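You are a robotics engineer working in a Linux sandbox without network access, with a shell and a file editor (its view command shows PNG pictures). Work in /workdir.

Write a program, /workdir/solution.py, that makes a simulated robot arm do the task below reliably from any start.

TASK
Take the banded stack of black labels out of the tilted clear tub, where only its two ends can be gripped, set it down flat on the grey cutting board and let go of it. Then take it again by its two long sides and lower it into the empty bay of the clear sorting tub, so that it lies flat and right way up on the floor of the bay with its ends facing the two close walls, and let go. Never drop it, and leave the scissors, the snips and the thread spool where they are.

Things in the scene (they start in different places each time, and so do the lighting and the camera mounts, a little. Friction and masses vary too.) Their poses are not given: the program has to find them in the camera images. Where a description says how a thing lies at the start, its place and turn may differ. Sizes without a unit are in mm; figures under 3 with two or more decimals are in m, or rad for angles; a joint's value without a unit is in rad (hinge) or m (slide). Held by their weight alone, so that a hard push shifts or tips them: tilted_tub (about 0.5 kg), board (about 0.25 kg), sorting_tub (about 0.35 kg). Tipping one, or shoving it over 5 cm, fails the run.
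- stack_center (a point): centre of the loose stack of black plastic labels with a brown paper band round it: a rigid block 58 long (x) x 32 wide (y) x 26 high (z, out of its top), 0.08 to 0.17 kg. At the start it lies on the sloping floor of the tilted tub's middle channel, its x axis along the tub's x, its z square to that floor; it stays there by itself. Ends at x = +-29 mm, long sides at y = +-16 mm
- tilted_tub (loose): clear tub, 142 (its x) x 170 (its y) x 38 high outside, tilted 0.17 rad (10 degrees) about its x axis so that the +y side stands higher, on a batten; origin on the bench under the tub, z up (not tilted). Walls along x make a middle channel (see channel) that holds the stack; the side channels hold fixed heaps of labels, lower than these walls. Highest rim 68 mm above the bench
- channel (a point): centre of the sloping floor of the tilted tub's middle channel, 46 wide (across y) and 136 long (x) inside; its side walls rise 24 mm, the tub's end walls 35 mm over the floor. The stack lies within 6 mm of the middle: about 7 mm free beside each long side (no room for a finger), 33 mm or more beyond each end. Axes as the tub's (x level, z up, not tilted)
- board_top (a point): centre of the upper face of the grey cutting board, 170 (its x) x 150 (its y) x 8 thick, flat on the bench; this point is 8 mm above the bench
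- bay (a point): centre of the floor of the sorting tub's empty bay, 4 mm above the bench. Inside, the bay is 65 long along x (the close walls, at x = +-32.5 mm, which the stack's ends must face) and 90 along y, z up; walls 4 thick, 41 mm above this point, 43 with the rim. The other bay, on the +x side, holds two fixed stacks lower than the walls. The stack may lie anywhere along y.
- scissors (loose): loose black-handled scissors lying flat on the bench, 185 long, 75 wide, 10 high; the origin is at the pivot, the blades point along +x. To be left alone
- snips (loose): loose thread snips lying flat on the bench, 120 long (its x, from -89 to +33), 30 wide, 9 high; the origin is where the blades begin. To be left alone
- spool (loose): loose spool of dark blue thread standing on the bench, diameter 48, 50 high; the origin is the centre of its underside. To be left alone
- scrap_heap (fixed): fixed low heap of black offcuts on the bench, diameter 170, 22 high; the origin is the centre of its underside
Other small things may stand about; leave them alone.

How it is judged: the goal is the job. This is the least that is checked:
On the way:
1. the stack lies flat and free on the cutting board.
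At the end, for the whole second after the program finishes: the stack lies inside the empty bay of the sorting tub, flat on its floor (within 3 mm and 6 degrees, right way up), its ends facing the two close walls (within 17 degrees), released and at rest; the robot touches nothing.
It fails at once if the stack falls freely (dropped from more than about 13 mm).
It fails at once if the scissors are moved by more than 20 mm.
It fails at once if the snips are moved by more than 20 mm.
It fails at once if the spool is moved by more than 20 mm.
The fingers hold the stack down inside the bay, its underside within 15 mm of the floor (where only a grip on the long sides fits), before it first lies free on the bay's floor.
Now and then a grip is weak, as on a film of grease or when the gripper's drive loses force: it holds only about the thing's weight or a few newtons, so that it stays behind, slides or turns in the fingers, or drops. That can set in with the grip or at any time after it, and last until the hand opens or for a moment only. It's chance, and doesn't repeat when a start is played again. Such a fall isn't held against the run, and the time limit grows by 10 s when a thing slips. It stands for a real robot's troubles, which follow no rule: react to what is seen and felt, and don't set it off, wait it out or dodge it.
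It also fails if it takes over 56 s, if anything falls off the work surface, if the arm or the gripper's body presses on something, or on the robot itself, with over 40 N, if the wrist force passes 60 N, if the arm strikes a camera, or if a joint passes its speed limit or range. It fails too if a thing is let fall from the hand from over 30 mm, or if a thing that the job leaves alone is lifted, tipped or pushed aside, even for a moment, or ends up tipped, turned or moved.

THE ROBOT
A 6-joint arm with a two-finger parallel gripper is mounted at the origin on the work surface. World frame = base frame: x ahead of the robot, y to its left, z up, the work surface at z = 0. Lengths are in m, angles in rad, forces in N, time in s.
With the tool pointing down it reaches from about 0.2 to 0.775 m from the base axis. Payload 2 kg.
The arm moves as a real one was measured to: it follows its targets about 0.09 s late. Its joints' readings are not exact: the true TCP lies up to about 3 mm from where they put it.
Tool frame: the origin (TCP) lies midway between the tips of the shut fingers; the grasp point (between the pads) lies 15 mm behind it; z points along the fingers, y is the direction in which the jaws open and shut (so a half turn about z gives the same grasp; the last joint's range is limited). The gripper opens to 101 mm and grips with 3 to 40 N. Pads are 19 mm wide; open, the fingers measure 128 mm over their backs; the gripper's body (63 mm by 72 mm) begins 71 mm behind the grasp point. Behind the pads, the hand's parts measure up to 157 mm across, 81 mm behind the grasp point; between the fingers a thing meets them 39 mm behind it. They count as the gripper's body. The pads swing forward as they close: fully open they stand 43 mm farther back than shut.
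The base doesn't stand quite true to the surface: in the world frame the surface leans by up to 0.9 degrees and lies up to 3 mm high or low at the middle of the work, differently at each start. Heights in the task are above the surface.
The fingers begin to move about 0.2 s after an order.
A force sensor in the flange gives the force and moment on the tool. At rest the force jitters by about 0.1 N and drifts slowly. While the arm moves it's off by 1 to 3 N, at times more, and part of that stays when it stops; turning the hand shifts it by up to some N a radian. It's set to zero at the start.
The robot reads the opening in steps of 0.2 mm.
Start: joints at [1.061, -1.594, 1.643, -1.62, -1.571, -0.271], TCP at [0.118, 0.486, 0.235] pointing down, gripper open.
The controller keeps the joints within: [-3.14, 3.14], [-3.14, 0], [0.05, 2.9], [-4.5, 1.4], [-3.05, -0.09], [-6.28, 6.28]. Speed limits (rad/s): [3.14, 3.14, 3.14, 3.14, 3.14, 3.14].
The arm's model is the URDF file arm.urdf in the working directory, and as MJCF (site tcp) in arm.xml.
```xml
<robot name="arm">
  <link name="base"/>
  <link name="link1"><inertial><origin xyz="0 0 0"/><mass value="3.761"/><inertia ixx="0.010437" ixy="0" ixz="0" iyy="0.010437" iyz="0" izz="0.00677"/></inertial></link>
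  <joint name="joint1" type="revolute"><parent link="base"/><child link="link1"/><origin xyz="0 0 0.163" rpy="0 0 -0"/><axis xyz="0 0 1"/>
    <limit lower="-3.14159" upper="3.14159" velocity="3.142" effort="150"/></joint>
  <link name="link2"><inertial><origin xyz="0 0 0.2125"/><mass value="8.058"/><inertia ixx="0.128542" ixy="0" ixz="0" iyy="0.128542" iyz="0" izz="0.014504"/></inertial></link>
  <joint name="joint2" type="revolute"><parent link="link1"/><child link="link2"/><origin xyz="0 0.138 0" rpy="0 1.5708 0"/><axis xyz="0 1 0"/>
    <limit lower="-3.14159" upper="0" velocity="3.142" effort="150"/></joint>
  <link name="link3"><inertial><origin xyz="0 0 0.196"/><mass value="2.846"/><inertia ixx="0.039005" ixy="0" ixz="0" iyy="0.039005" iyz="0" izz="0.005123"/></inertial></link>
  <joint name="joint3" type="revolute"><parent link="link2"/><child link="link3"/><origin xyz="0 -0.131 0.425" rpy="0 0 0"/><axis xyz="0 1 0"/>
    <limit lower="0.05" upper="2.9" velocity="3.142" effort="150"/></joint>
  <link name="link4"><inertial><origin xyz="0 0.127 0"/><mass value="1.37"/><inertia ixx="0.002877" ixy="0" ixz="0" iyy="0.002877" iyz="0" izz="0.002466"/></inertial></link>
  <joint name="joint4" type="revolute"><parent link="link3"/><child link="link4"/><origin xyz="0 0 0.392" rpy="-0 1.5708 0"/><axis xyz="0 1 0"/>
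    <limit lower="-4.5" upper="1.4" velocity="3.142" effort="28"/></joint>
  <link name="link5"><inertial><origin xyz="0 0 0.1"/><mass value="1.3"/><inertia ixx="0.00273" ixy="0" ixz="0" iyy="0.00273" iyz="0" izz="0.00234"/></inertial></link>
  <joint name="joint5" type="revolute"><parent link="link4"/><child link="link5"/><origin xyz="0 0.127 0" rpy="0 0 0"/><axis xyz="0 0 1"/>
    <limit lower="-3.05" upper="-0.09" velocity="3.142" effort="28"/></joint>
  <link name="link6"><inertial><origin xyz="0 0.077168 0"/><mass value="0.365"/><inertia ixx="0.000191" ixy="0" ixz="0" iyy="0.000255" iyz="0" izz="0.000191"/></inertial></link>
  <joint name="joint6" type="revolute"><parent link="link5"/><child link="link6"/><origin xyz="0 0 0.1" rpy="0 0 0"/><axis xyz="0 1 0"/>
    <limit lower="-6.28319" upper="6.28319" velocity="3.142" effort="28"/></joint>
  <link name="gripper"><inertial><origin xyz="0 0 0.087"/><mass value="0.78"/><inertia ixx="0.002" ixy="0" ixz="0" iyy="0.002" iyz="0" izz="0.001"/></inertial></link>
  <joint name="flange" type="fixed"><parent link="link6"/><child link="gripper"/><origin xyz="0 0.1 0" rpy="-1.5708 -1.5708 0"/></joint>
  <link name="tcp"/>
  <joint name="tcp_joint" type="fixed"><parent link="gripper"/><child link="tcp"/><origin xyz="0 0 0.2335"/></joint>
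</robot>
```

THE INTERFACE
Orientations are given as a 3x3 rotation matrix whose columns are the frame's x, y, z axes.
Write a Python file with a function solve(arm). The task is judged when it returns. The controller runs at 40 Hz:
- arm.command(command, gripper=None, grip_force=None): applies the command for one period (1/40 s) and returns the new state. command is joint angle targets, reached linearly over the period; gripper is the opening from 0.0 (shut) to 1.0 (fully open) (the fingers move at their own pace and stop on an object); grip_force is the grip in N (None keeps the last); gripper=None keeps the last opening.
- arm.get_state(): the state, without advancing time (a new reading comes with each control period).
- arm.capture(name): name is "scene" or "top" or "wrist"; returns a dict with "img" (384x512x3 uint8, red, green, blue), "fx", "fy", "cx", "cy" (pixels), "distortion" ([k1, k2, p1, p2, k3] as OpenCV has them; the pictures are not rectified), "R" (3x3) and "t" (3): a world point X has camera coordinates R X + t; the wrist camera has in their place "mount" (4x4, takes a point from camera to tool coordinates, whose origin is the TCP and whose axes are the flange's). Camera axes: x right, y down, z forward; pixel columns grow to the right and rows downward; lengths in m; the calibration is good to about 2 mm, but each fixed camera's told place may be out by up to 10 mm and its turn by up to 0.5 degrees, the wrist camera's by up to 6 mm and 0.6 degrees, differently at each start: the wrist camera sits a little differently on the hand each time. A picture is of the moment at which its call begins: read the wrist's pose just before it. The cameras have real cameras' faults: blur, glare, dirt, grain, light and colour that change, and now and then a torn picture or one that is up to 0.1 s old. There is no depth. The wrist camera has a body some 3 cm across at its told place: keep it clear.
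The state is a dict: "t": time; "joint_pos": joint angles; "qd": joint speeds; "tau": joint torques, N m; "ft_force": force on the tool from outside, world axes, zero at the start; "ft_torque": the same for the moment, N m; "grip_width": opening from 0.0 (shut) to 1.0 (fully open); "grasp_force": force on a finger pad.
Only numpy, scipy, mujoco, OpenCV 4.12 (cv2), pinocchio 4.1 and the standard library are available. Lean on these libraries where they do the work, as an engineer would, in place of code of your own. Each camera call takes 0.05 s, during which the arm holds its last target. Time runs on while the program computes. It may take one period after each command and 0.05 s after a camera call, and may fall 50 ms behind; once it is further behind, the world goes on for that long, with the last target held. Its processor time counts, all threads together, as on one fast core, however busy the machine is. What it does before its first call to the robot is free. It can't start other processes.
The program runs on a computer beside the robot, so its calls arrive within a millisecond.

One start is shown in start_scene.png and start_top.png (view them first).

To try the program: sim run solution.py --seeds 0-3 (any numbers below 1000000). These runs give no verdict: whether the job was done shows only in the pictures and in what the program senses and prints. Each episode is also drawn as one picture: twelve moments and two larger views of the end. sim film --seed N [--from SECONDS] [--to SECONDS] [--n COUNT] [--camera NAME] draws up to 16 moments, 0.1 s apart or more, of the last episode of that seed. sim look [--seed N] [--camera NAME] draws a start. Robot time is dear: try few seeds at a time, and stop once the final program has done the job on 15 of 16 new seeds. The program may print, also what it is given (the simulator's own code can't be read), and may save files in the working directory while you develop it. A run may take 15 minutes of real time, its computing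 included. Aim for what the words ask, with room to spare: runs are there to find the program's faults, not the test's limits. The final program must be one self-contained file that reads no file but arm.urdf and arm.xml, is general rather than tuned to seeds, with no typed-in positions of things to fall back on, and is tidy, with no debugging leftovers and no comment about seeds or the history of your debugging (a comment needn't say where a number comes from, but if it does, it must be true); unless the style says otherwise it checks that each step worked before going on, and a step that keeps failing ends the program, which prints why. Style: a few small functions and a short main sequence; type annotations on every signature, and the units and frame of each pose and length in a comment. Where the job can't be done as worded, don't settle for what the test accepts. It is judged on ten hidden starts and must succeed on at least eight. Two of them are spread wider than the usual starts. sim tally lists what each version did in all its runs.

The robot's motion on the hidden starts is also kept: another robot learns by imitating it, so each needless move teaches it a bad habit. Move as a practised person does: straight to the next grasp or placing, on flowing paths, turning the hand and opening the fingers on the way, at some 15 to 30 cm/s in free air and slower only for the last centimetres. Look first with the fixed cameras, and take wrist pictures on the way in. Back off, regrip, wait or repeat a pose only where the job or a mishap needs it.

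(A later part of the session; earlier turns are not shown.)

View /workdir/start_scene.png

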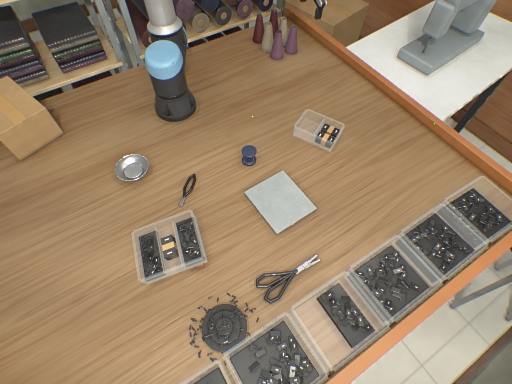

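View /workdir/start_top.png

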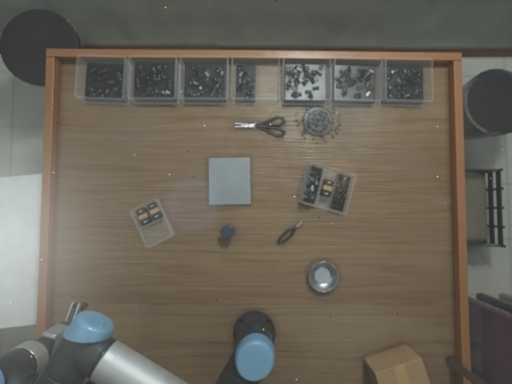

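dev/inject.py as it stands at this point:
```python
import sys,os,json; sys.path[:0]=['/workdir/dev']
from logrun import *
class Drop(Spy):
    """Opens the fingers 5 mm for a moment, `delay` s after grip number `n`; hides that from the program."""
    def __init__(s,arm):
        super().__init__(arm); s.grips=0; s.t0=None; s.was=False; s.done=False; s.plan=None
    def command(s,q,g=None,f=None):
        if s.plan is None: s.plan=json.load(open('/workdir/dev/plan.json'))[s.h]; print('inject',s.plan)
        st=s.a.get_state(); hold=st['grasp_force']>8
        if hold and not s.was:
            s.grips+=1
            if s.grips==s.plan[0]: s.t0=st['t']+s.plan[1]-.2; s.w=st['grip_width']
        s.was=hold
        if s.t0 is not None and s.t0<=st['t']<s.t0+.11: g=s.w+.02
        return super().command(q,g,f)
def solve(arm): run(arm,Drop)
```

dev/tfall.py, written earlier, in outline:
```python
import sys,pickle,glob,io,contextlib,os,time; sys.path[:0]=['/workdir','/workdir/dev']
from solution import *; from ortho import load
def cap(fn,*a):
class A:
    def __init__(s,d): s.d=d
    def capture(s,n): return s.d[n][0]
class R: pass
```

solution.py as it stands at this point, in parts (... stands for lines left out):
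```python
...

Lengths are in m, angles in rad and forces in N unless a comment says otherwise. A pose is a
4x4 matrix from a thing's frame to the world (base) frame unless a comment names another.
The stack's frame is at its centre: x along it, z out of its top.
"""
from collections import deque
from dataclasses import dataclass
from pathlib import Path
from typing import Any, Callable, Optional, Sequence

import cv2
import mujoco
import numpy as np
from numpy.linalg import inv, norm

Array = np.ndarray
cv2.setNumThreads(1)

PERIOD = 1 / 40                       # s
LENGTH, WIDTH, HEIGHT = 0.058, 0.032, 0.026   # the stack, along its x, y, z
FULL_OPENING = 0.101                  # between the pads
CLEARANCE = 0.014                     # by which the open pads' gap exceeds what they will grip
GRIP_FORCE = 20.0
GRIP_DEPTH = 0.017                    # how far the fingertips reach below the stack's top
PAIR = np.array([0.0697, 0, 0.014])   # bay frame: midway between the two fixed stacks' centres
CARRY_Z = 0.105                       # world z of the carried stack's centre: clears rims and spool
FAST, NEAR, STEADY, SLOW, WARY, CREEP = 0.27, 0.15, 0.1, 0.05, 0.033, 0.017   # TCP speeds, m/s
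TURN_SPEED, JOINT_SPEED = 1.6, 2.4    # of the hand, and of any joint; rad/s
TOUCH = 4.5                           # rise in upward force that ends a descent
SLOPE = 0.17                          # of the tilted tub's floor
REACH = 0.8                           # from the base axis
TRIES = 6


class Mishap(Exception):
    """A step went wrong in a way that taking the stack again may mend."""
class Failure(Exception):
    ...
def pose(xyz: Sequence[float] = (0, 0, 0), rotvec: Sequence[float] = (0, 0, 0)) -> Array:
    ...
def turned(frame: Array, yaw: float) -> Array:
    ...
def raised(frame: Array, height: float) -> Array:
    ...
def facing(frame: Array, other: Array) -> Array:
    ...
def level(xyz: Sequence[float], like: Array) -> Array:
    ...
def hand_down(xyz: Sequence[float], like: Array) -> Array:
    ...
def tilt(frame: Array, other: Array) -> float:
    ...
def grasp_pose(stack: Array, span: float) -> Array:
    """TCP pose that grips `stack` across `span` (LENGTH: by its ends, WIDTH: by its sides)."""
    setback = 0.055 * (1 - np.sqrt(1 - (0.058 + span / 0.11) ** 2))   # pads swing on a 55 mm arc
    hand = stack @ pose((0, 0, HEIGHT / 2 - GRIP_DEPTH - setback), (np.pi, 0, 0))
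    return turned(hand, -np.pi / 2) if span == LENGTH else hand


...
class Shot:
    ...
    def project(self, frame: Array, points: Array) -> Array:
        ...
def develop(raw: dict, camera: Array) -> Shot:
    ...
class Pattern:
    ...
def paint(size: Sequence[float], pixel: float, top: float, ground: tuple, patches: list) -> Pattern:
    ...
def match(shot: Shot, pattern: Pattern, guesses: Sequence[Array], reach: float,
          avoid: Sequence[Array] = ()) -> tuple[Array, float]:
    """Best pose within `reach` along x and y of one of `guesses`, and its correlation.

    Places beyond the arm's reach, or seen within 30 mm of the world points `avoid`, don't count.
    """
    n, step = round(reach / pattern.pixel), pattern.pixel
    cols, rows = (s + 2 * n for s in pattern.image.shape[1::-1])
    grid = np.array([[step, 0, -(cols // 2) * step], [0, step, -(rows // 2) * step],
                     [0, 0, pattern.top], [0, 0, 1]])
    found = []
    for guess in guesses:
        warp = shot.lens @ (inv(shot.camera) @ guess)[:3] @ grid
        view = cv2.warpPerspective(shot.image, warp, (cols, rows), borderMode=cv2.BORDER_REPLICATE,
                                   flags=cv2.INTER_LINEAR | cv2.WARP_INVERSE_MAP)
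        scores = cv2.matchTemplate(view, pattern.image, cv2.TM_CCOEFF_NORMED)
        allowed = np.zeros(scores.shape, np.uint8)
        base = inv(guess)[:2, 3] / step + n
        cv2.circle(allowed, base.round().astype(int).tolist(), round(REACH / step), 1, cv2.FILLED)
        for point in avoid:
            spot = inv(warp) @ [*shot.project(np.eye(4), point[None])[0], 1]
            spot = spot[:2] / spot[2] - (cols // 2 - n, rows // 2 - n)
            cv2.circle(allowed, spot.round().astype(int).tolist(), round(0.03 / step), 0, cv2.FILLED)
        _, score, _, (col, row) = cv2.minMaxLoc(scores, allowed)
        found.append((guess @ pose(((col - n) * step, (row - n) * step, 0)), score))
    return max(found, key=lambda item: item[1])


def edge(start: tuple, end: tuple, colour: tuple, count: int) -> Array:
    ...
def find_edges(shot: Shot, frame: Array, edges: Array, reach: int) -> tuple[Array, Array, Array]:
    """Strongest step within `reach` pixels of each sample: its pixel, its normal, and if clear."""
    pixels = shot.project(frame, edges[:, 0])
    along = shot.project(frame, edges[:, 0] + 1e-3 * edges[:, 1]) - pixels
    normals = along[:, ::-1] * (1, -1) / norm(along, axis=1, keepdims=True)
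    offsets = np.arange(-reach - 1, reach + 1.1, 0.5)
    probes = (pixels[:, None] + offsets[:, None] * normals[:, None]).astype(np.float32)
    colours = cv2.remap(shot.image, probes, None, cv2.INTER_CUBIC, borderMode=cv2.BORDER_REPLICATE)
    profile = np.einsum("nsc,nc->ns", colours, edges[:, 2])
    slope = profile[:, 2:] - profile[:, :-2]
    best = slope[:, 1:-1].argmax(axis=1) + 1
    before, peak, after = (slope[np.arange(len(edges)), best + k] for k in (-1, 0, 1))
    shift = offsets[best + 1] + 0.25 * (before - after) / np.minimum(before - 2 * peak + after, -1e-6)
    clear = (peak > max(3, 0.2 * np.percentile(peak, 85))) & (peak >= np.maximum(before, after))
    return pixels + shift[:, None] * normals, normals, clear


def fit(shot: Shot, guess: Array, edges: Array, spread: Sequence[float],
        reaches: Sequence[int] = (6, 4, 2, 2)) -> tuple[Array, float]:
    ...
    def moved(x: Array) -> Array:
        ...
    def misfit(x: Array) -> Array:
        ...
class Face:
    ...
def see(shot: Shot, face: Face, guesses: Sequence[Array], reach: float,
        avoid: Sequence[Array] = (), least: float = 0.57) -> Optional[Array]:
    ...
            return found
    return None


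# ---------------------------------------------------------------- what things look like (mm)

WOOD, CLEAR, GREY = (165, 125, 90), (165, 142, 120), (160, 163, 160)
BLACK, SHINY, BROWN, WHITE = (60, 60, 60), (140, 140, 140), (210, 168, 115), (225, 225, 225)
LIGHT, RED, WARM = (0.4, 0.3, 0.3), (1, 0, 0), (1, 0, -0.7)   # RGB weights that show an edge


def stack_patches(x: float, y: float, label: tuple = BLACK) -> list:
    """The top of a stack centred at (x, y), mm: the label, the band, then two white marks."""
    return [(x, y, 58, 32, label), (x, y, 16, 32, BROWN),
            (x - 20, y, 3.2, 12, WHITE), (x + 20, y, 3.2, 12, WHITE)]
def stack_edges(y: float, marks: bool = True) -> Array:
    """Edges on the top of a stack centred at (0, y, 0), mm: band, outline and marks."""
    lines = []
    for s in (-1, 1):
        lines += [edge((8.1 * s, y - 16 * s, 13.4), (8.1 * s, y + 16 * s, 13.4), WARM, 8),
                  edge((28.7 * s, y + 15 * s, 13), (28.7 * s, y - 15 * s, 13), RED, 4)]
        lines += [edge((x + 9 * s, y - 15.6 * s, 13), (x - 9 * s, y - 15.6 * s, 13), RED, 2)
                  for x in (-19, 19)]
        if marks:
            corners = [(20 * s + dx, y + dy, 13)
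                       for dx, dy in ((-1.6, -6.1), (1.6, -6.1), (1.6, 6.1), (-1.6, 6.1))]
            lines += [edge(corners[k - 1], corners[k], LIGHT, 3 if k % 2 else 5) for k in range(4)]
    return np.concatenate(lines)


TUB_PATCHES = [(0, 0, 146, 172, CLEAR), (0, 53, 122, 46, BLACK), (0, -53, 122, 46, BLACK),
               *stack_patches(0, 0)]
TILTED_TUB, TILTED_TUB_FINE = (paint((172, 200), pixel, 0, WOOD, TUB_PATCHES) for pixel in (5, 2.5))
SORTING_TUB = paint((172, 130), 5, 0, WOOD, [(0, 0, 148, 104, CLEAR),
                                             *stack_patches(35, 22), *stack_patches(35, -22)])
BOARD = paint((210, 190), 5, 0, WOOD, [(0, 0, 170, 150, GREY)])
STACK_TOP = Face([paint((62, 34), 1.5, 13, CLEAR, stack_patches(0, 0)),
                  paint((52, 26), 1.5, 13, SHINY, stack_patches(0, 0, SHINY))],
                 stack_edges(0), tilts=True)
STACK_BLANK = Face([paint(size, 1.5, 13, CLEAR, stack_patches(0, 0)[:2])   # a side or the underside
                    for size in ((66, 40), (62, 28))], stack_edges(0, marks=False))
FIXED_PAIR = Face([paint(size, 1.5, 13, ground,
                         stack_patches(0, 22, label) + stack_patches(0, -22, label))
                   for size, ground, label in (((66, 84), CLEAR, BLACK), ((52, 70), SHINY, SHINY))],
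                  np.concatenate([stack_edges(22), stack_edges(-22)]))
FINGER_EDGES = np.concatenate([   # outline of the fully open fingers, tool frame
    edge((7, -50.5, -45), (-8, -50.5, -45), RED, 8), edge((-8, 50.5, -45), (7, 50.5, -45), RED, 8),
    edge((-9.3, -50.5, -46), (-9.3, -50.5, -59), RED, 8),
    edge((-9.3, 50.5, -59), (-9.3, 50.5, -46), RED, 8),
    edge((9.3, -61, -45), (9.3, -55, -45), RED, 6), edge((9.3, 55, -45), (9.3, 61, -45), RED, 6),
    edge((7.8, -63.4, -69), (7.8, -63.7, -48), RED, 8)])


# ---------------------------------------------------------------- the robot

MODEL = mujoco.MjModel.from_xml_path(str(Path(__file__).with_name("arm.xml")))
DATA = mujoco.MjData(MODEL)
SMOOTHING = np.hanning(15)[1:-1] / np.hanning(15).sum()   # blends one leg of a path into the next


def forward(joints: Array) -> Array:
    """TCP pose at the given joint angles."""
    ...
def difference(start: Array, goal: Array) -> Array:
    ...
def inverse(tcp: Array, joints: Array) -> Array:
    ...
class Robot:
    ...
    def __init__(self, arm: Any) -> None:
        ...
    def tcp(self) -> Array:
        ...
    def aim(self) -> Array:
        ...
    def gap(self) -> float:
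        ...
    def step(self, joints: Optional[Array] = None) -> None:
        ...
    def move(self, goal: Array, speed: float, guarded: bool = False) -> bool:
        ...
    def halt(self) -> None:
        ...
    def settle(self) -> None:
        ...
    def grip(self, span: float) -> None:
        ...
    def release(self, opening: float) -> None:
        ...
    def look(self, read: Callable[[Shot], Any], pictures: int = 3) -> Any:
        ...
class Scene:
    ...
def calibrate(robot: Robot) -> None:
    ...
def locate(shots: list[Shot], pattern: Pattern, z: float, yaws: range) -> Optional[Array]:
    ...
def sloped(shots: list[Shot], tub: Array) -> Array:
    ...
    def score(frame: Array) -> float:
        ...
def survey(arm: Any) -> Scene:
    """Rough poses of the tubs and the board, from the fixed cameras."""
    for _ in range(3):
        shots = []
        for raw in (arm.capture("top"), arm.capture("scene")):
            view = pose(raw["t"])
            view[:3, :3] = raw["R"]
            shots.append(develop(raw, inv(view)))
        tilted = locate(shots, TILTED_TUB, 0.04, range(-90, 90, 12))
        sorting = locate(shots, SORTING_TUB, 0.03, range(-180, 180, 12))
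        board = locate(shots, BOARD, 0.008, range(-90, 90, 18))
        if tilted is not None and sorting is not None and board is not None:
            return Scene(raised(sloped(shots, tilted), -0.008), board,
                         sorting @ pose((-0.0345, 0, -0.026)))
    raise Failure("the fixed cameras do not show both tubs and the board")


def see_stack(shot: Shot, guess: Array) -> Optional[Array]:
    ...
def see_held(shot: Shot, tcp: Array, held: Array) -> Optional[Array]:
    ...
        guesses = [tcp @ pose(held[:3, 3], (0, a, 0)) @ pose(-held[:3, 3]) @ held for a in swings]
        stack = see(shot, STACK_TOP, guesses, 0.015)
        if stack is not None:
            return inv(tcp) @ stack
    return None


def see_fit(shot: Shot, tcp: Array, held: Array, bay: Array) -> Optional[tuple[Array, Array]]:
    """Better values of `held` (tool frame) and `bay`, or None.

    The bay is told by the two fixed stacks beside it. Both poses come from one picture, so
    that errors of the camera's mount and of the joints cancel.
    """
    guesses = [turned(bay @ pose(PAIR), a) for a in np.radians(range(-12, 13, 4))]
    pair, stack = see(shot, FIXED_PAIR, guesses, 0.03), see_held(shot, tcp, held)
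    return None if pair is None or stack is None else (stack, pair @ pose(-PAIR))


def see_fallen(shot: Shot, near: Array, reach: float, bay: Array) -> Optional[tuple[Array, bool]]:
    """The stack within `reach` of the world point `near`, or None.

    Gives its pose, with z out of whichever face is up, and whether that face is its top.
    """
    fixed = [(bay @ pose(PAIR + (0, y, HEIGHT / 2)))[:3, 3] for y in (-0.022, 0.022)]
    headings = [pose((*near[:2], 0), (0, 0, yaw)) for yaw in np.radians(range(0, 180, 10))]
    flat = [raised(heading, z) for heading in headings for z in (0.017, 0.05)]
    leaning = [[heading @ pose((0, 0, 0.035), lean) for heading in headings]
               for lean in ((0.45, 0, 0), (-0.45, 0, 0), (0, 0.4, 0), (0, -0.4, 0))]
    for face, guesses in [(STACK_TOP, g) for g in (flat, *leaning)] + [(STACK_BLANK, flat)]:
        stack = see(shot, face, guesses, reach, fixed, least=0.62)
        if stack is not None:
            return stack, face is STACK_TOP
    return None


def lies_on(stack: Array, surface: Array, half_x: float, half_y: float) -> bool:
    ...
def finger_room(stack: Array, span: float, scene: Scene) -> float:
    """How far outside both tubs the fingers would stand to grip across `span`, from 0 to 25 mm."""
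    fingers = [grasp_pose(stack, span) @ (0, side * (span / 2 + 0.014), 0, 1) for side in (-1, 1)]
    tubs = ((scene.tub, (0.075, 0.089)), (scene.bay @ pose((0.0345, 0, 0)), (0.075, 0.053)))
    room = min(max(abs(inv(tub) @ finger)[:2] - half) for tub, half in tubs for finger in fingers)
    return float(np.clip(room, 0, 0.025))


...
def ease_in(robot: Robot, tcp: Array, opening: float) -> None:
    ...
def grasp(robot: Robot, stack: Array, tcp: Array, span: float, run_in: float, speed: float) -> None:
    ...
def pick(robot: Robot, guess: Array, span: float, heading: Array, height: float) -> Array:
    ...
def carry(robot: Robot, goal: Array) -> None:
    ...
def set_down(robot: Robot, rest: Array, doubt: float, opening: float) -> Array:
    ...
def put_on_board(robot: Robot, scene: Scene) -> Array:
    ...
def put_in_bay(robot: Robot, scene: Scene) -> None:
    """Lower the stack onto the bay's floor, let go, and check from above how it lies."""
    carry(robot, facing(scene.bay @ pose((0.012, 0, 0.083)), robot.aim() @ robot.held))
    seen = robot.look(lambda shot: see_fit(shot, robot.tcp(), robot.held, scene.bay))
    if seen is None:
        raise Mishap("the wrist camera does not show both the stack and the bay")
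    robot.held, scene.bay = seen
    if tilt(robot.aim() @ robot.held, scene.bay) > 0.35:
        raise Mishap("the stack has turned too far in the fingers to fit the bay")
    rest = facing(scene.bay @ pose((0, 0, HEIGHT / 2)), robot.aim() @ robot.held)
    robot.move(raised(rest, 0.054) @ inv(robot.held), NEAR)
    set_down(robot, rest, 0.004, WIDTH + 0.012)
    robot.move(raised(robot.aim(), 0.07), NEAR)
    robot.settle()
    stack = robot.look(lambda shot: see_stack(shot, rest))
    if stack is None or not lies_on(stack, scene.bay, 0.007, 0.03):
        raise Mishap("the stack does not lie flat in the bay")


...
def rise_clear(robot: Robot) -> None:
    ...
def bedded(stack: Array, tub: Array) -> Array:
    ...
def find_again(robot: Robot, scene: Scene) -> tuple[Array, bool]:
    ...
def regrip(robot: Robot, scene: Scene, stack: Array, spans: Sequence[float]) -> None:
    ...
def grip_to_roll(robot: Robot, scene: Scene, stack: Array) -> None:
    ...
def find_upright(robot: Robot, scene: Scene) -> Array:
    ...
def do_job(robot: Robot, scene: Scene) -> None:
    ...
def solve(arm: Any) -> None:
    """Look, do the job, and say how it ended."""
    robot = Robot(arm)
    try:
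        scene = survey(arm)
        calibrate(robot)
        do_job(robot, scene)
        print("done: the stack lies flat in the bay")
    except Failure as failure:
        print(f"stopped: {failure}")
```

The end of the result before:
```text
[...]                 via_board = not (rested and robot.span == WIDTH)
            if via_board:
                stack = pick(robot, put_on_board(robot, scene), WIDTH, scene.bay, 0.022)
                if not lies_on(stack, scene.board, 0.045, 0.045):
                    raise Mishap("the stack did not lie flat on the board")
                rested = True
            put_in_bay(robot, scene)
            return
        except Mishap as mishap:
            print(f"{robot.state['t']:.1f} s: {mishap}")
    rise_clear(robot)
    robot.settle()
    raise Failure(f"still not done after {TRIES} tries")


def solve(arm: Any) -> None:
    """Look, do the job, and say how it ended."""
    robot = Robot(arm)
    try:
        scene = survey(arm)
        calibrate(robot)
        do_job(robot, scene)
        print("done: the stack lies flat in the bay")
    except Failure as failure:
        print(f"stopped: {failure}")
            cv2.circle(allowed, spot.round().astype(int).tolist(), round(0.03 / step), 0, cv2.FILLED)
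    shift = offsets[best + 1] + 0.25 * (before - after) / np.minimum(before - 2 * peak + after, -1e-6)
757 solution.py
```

```bash
cd /workdir; python - <<'E'
s=open('solution.py').read()
def rep(a,b):
    global s
    assert s.count(a)==1,a
    s=s.replace(a,b)
rep("from pathlib import Path\n","")
rep('str(Path(__file__).with_name("arm.xml"))','"arm.xml"')
rep('''        allowed = np.zeros(scores.shape, np.uint8)
        base = inv(guess)[:2, 3] / step + n
        cv2.circle(allowed, base.round().astype(int).tolist(), round(REACH / step), 1, cv2.FILLED)
        for point in avoid:
            spot = inv(warp) @ [*shot.project(np.eye(4), point[None])[0], 1]
            spot = spot[:2] / spot[2] - (cols // 2 - n, rows // 2 - n)
            cv2.circle(allowed, spot.round().astype(int).tolist(), round(0.03 / step), 0, cv2.FILLED)
''','''        discs = [(inv(guess)[:2, 3] / step + n, REACH, 1)]   # centre in `scores`, radius, allowed
        for point in avoid:
            spot = inv(warp) @ [*shot.project(np.eye(4), point[None])[0], 1]
            discs.append((spot[:2] / spot[2] - (cols // 2 - n, rows // 2 - n), 0.03, 0))
        allowed = np.zeros(scores.shape, np.uint8)
        for centre, radius, value in discs:
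            cv2.circle(allowed, [round(c) for c in centre], round(radius / step), value, cv2.FILLED)
''')
rep('''    shift = offsets[best + 1] + 0.25 * (before - after) / np.minimum(before - 2 * peak + after, -1e-6)
''','''    bend = np.minimum(before - 2 * peak + after, -1e-6)
    shift = offsets[best + 1] + 0.25 * (before - after) / bend
''')
rep("    except Failure as failure:","    except (Failure, Mishap) as failure:")
rep("def see_fit(","def see_held_and_bay(shot: Shot, tcp: Array, held: Array,\n                     bay: Array) -> Optional[tuple[Array, Array]]:\n@@")
import re
s=re.sub(r"@@.*\n","",s)
rep("see_fit(shot, robot.tcp(), robot.held, scene.bay)","see_held_and_bay(shot, robot.tcp(), robot.held, scene.bay)")
rep("SLOPE = 0.17                          # of the tilted tub's floor","SLOPE = 0.17                          # of the tilted tub's floor, rad")
rep("GRIP_FORCE = 20.0\n","GRIP_FORCE = 20.0                     # N\n")
rep("ends a descent\n","ends a descent, N\n")
rep("PAIR = np.array","SORTING_MIDDLE = np.array([0.0345, 0, 0])   # bay frame: middle of the sorting tub's floor\nPAIR = np.array")
rep("sorting @ pose((-0.0345, 0, -0.026))","raised(sorting @ pose(-SORTING_MIDDLE), -HEIGHT)")
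rep("scene.bay @ pose((0.0345, 0, 0))","scene.bay @ pose(SORTING_MIDDLE)")
rep("PERIOD = 1 / 40 ","# Lengths in m.\nPERIOD = 1 / 40 ") if False else None
rep("    return turned(hand, -np.pi / 2)","    return turned(hand, -np.pi / 2)")
rep("# pads swing on a 55 mm arc","# the pads swing back to open")
open('solution.py','w').write(s)
E
awk 'length>100' solution.py; sim run dev/inject.py --seeds 14,16,19
```

```text
seed 14: ran (35.85 s, 2.83 s of it while the program computed)
  peaks (forces smoothed over 0.04 s; joint_speed as a share of its limit): {'wrist_N': 14.19, 'joint_speed': 0.51}
  printed:
    inject [1, 0.6]
    5.5 s: the stack slipped out of the fingers
    done: the stack lies flat in the bay
    log 5972f5_22491
seed 16: ran (21.22 s, 0.53 s of it while the program computed)
  peaks (forces smoothed over 0.04 s; joint_speed as a share of its limit): {'wrist_N': 13.02, 'joint_speed': 0.51}
  printed:
    inject [2, 2.55]
    13.4 s: the stack was knocked or lost on the way down
    13.5 s: the stack slipped out of the fingers
    done: the stack lies flat in the bay
    log 9bfaf4_22475
seed 19: ran (10.75 s, 2.48 s of it while the program computed)
  peaks (forces smoothed over 0.04 s; joint_speed as a share of its limit): {'wrist_N': 6.38, 'joint_speed': 0.27}
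  printed:
    inject [1, 0.45]
    5.8 s: the stack slipped out of the fingers
    stopped: the stack is nowhere to be seen
    log 771d76_22463
seed 14 drawn, picture: /workdir/pics/film_51_14.png
seed 16 drawn, picture: /workdir/pics/film_51_16.png
seed 19 drawn, picture: /workdir/pics/film_51_19.png
3 run
```

```bash
cd /workdir; python dev/plot.py 771d76
```

View /workdir/pics/p.png

View /workdir/pics/film_51_19.png

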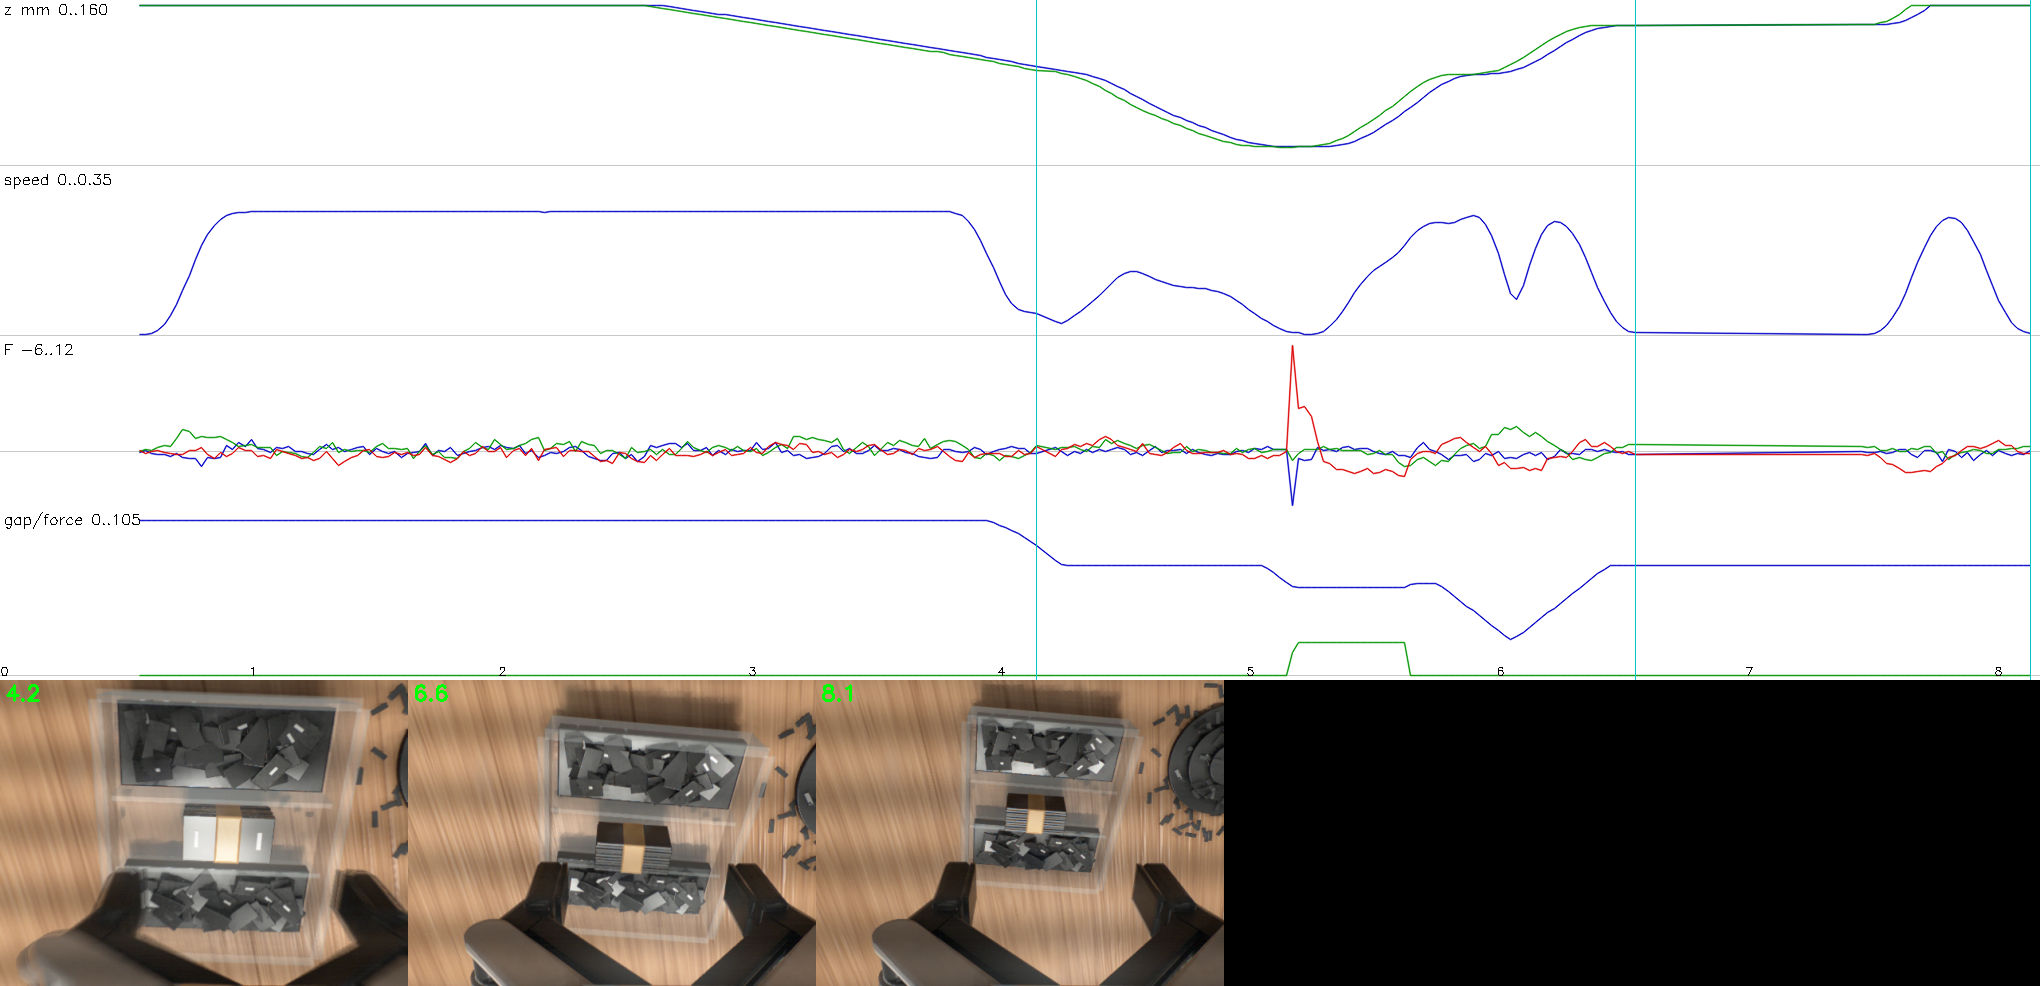

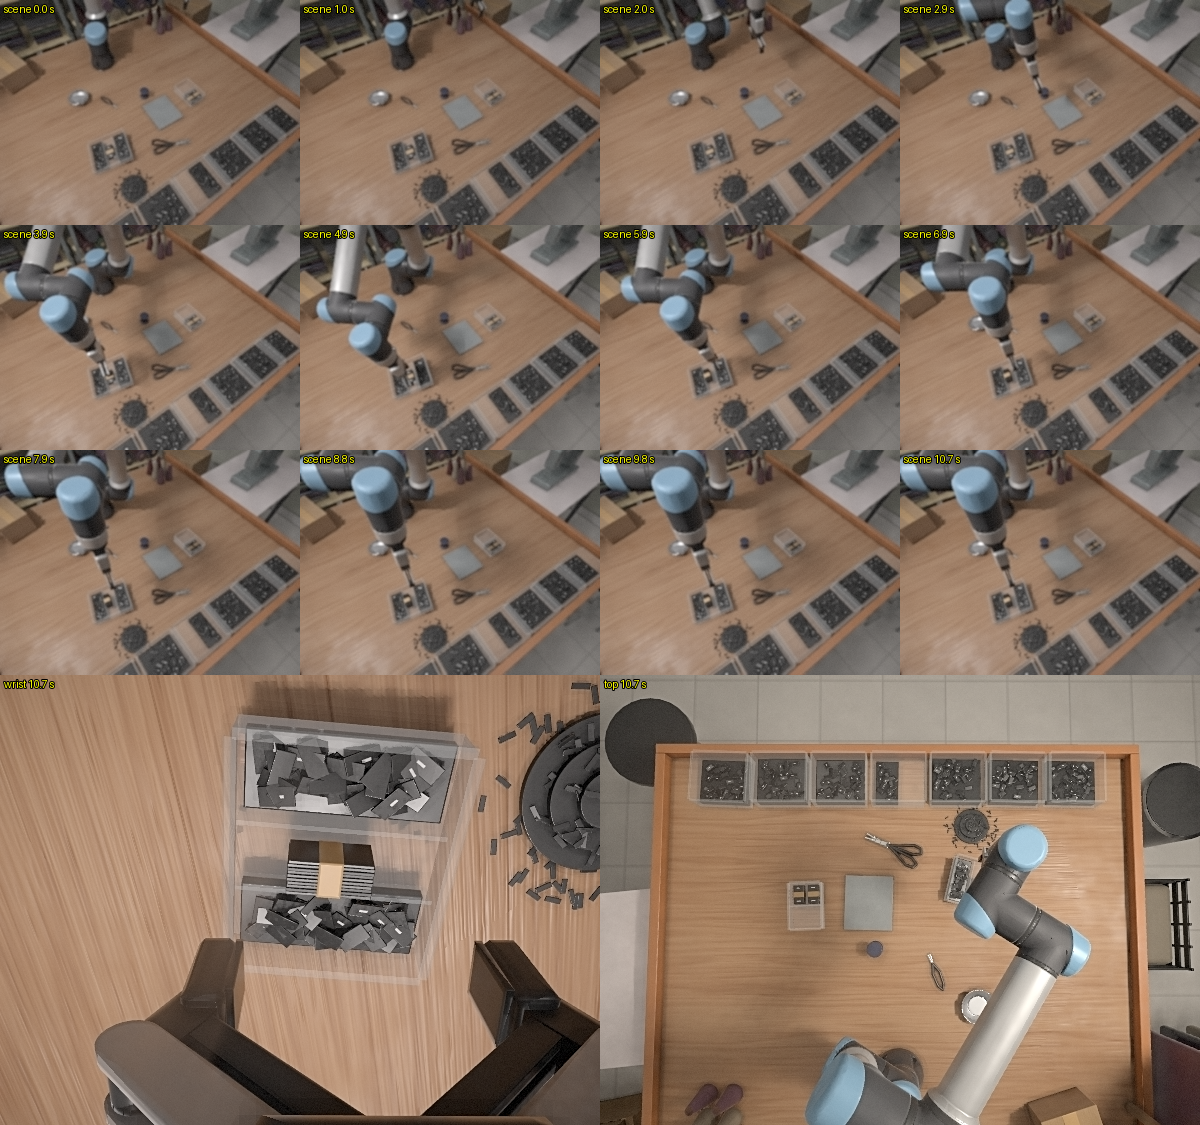

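```bash
cd /workdir; cat > dev/tf3.py <<'E'
import sys; sys.path[:0]=['/workdir/dev']
from tfall import *; import solution as S
pats=STACK_BLANK.patterns+[paint((52,22),1.5,13,SHINY,stack_patches(0,0,SHINY)[:2]),paint((54,24),1.5,13,SHINY,stack_patches(0,0,(100,)*3)[:2])]
for n,ks in (('771d76_22463',(1,2)),('5972f5_22155',(1,2)),('92e624_22167',(3,4,5)),('c71a45_21816',(1,3)),('c71a45_22189',(1,3,5)),('347e27_22325',(3,5,7,8,9)),('5972f5_22289',(1,2,3,4))):
    sc,W=shots(f'data/r_{n}.pkl'); print(n,sc.tub[:3,3])
    fixed=[(sc.bay@pose(PAIR+(0,y,.013)))[:3,3] for y in(-.022,.022)]
    for k in ks:
        t,s=W[k]; flat=[pose((*t[:2,3],z),(0,0,a)) for z in(.017,.05) for a in np.radians(range(0,180,10))]; o=[]
        for p in pats:
            r,m=match(s,p,flat,.08 if t[2,3]<.2 else .13,fixed); T,q=fit(s,r,STACK_BLANK.edges,(.005,.005,.01,.008,.008,.05)); o.append('%.2f %.2f %s'%(m,q,(T[:3,3]*1000).round()))
        print('  ',' | '.join(o))
E
python dev/tf3.py
```

```text
771d76_22463 [ 0.581 -0.232  0.032]
   0.59 0.37 [ 634. -289.   12.] | 0.74 0.59 [ 567. -249.   30.] | 0.76 0.56 [ 566. -252.   38.] | 0.90 0.54 [ 565. -255.   34.]
   0.51 0.19 [ 556. -193.   59.] | 0.70 0.46 [ 566. -256.   25.] | 0.72 0.44 [ 566. -256.   27.] | 0.87 0.44 [ 566. -256.   26.]
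5972f5_22155 [ 0.449 -0.167  0.032]
   0.66 0.32 [ 455. -161.   47.] | 0.91 0.65 [ 459. -176.   28.] | 0.79 0.65 [ 459. -176.   28.] | 0.97 0.65 [ 459. -176.   28.]
   0.68 0.57 [ 456. -162.   57.] | 0.92 0.68 [ 459. -176.   28.] | 0.80 0.68 [ 459. -174.   33.] | 0.96 0.68 [ 459. -176.   28.]
92e624_22167 [0.471 0.226 0.032]
   0.54 0.28 [ 486. -283.   46.] | 0.61 0.32 [ 430. -293.   58.] | 0.48 0.32 [ 430. -293.   58.] | 0.67 0.32 [ 430. -293.   58.]
   0.52 0.26 [ 482. -287.   17.] | 0.59 0.29 [ 478. -271.    2.] | 0.44 0.32 [ 476. -235.   22.] | 0.59 0.00 [ 639. -252.   17.]
   0.57 0.41 [ 481. -286.   19.] | 0.70 0.12 [ 639. -253.   50.] | 0.43 0.14 [ 472. -228.   14.] | 0.67 0.00 [ 649. -258.   50.]
c71a45_21816 [0.37  0.334 0.032]
   0.58 0.34 [435. 151.  48.] | 0.82 0.69 [357. 185.  10.] | 0.77 0.68 [357. 184.   9.] | 0.93 0.69 [357. 185.  10.]
   0.63 0.74 [357. 184.   8.] | 0.90 0.74 [357. 184.   9.] | 0.80 0.75 [357. 184.   8.] | 0.96 0.74 [357. 184.   9.]
c71a45_22189 [0.37  0.334 0.032]
   0.67 0.82 [377. 195.   9.] | 0.92 0.82 [377. 195.   9.] | 0.80 0.82 [377. 195.   9.] | 0.96 0.82 [377. 195.   9.]
   0.71 0.82 [421. -59.  18.] | 0.94 0.82 [421. -59.  18.] | 0.81 0.82 [421. -59.  18.] | 0.98 0.82 [421. -59.  18.]
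   0.78 0.77 [421. -57.  24.] | 0.92 0.75 [421. -57.  23.] | 0.78 0.65 [424. -52.  24.] | 0.95 0.75 [421. -57.  23.]
347e27_22325 [ 0.532 -0.153  0.032]
   0.76 0.74 [450. 182.  14.] | 0.91 0.73 [450. 182.  14.] | 0.79 0.73 [450. 182.  14.] | 0.94 0.74 [450. 183.  14.]
   0.77 0.81 [586. 105.  24.] | 0.93 0.81 [586. 105.  24.] | 0.82 0.81 [586. 105.  24.] | 0.97 0.81 [586. 105.  24.]
   0.77 0.74 [586. 108.  30.] | 0.92 0.74 [586. 108.  30.] | 0.79 0.74 [586. 108.  30.] | 0.95 0.76 [586. 108.  30.]
   0.79 0.67 [586. 112.  31.] | 0.89 0.71 [586. 107.  31.] | 0.80 0.71 [586. 107.  31.] | 0.95 0.71 [586. 107.  31.]
   0.79 0.63 [586. 114.  29.] | 0.90 0.63 [586. 114.  29.] | 0.80 0.63 [586. 114.  29.] | 0.96 0.63 [586. 114.  29.]
5972f5_22289 [ 0.449 -0.167  0.032]
   0.66 0.47 [ 455. -161.   54.] | 0.92 0.66 [ 458. -176.   29.] | 0.79 0.68 [ 458. -176.   29.] | 0.97 0.66 [ 458. -176.   29.]
   0.51 0.53 [ 403. -107.    7.] | 0.72 0.75 [ 461. -174.   34.] | 0.69 0.55 [ 465. -180.   33.] | 0.85 0.59 [ 465. -180.   33.]
   0.43 0.39 [ 463. -107.   63.] | 0.56 0.23 [ 329. -121.   24.] | 0.54 0.37 [ 336. -124.   39.] | 0.64 0.34 [ 331. -117.    7.]
   0.44 0.25 [ 331. -118.    1.] | 0.59 0.32 [549. -10.  50.] | 0.55 0.33 [ 333. -115.  -10.] | 0.63 0.25 [ 331. -118.    1.]
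```

```bash
cd /workdir; python - <<'E'
s=open('solution.py').read()
def rep(a,b):
    global s
    assert s.count(a)==1,a
    s=s.replace(a,b)
rep('''STACK_BLANK = Face([paint(size, 1.5, 13, CLEAR, stack_patches(0, 0)[:2])   # a side or the underside
                    for size in ((66, 40), (62, 28))], stack_edges(0, marks=False))''','''STACK_BLANK = Face([paint((54, 24), 1.5, 13, DULL, [(0, 0, 16, 32, BROWN)])],   # side or underside
                   stack_edges(0, marks=False))''')
rep('''BLACK, SHINY, BROWN, WHITE = (60, 60, 60), (140, 140, 140), (210, 168, 115), (225, 225, 225)
''','''BLACK, DULL, SHINY = (60, 60, 60), (100, 100, 100), (140, 140, 140)   # a label, with rising glare
BROWN, WHITE = (210, 168, 115), (225, 225, 225)
''')
rep('''    for face, guesses in [(STACK_TOP, g) for g in (flat, *leaning)] + [(STACK_BLANK, flat)]:
        stack = see(shot, face, guesses, reach, fixed, least=0.62)
        if stack is not None:
            return stack, face is STACK_TOP
    return None
''','''    for guesses in (flat, *leaning):
        stack = see(shot, STACK_TOP, guesses, reach, fixed, least=0.62)
        if stack is not None:
            return stack, True
    stack = see(shot, STACK_BLANK, flat, reach, fixed, least=0.42)
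    return None if stack is None else (stack, False)
''')
open('solution.py','w').write(s)
E
sim run dev/inject.py --seeds 19; sim run solution.py --seeds 100-107
```

```text
seed 19: ran (56.4 s, 5.3 s of it while the program computed)
  peaks (forces smoothed over 0.04 s; joint_speed as a share of its limit): {'wrist_N': 40.38, 'joint_speed': 0.51}
  printed:
    inject [1, 0.45]
    5.8 s: the stack slipped out of the fingers
    10.2 s: no firm grip (the fingers stopped at 65 mm)
    14.7 s: no firm grip (the fingers stopped at 68 mm)
    19.2 s: no firm grip (the fingers stopped at 70 mm)
    done: the stack lies flat in the bay
    log 771d76_22583
seed 19 drawn, picture: /workdir/pics/film_52_19.png
1 run
seed 100: ran (14.52 s, 0.38 s of it while the program computed)
  peaks (forces smoothed over 0.04 s; joint_speed as a share of its limit): {'wrist_N': 10.1, 'joint_speed': 0.51}
  printed:
    done: the stack lies flat in the bay
seed 101: ran (16.71 s, 0.36 s of it while the program computed)
  peaks (forces smoothed over 0.04 s; joint_speed as a share of its limit): {'wrist_N': 9.92, 'joint_speed': 0.51}
  printed:
    done: the stack lies flat in the bay
seed 102: ran (14.34 s, 0.37 s of it while the program computed)
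  peaks (forces smoothed over 0.04 s; joint_speed as a share of its limit): {'wrist_N': 11.31, 'joint_speed': 0.51}
  printed:
    done: the stack lies flat in the bay
seed 103: ran (16.3 s, 0.38 s of it while the program computed)
  peaks (forces smoothed over 0.04 s; joint_speed as a share of its limit): {'wrist_N': 13.79, 'joint_speed': 0.51}
  printed:
    done: the stack lies flat in the bay
seed 104: ran (14.72 s, 0.57 s of it while the program computed)
  peaks (forces smoothed over 0.04 s; joint_speed as a share of its limit): {'wrist_N': 16.02, 'joint_speed': 0.51}
  printed:
    done: the stack lies flat in the bay
seed 105: ran (14.22 s, 0.35 s of it while the program computed)
  peaks (forces smoothed over 0.04 s; joint_speed as a share of its limit): {'wrist_N': 13.65, 'joint_speed': 0.51}
  printed:
    done: the stack lies flat in the bay
seed 106: ran (15.25 s, 0.6 s of it while the program computed)
  peaks (forces smoothed over 0.04 s; joint_speed as a share of its limit): {'wrist_N': 8.46, 'joint_speed': 0.51}
  printed:
    done: the stack lies flat in the bay
seed 107: ran (14.46 s, 0.61 s of it while the program computed)
  peaks (forces smoothed over 0.04 s; joint_speed as a share of its limit): {'wrist_N': 21.05, 'joint_speed': 0.51}
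  printed:
    done: the stack lies flat in the bay
seed 100 drawn, picture: /workdir/pics/film_60_100.png
seed 101 drawn, picture: /workdir/pics/film_60_101.png
seed 102 drawn, picture: /workdir/pics/film_60_102.png
seed 103 drawn, picture: /workdir/pics/film_60_103.png
seed 104 drawn, picture: /workdir/pics/film_60_104.png
seed 105 drawn, picture: /workdir/pics/film_60_105.png
seed 106 drawn, picture: /workdir/pics/film_60_106.png
seed 107 drawn, picture: /workdir/pics/film_60_107.png
8 run
```

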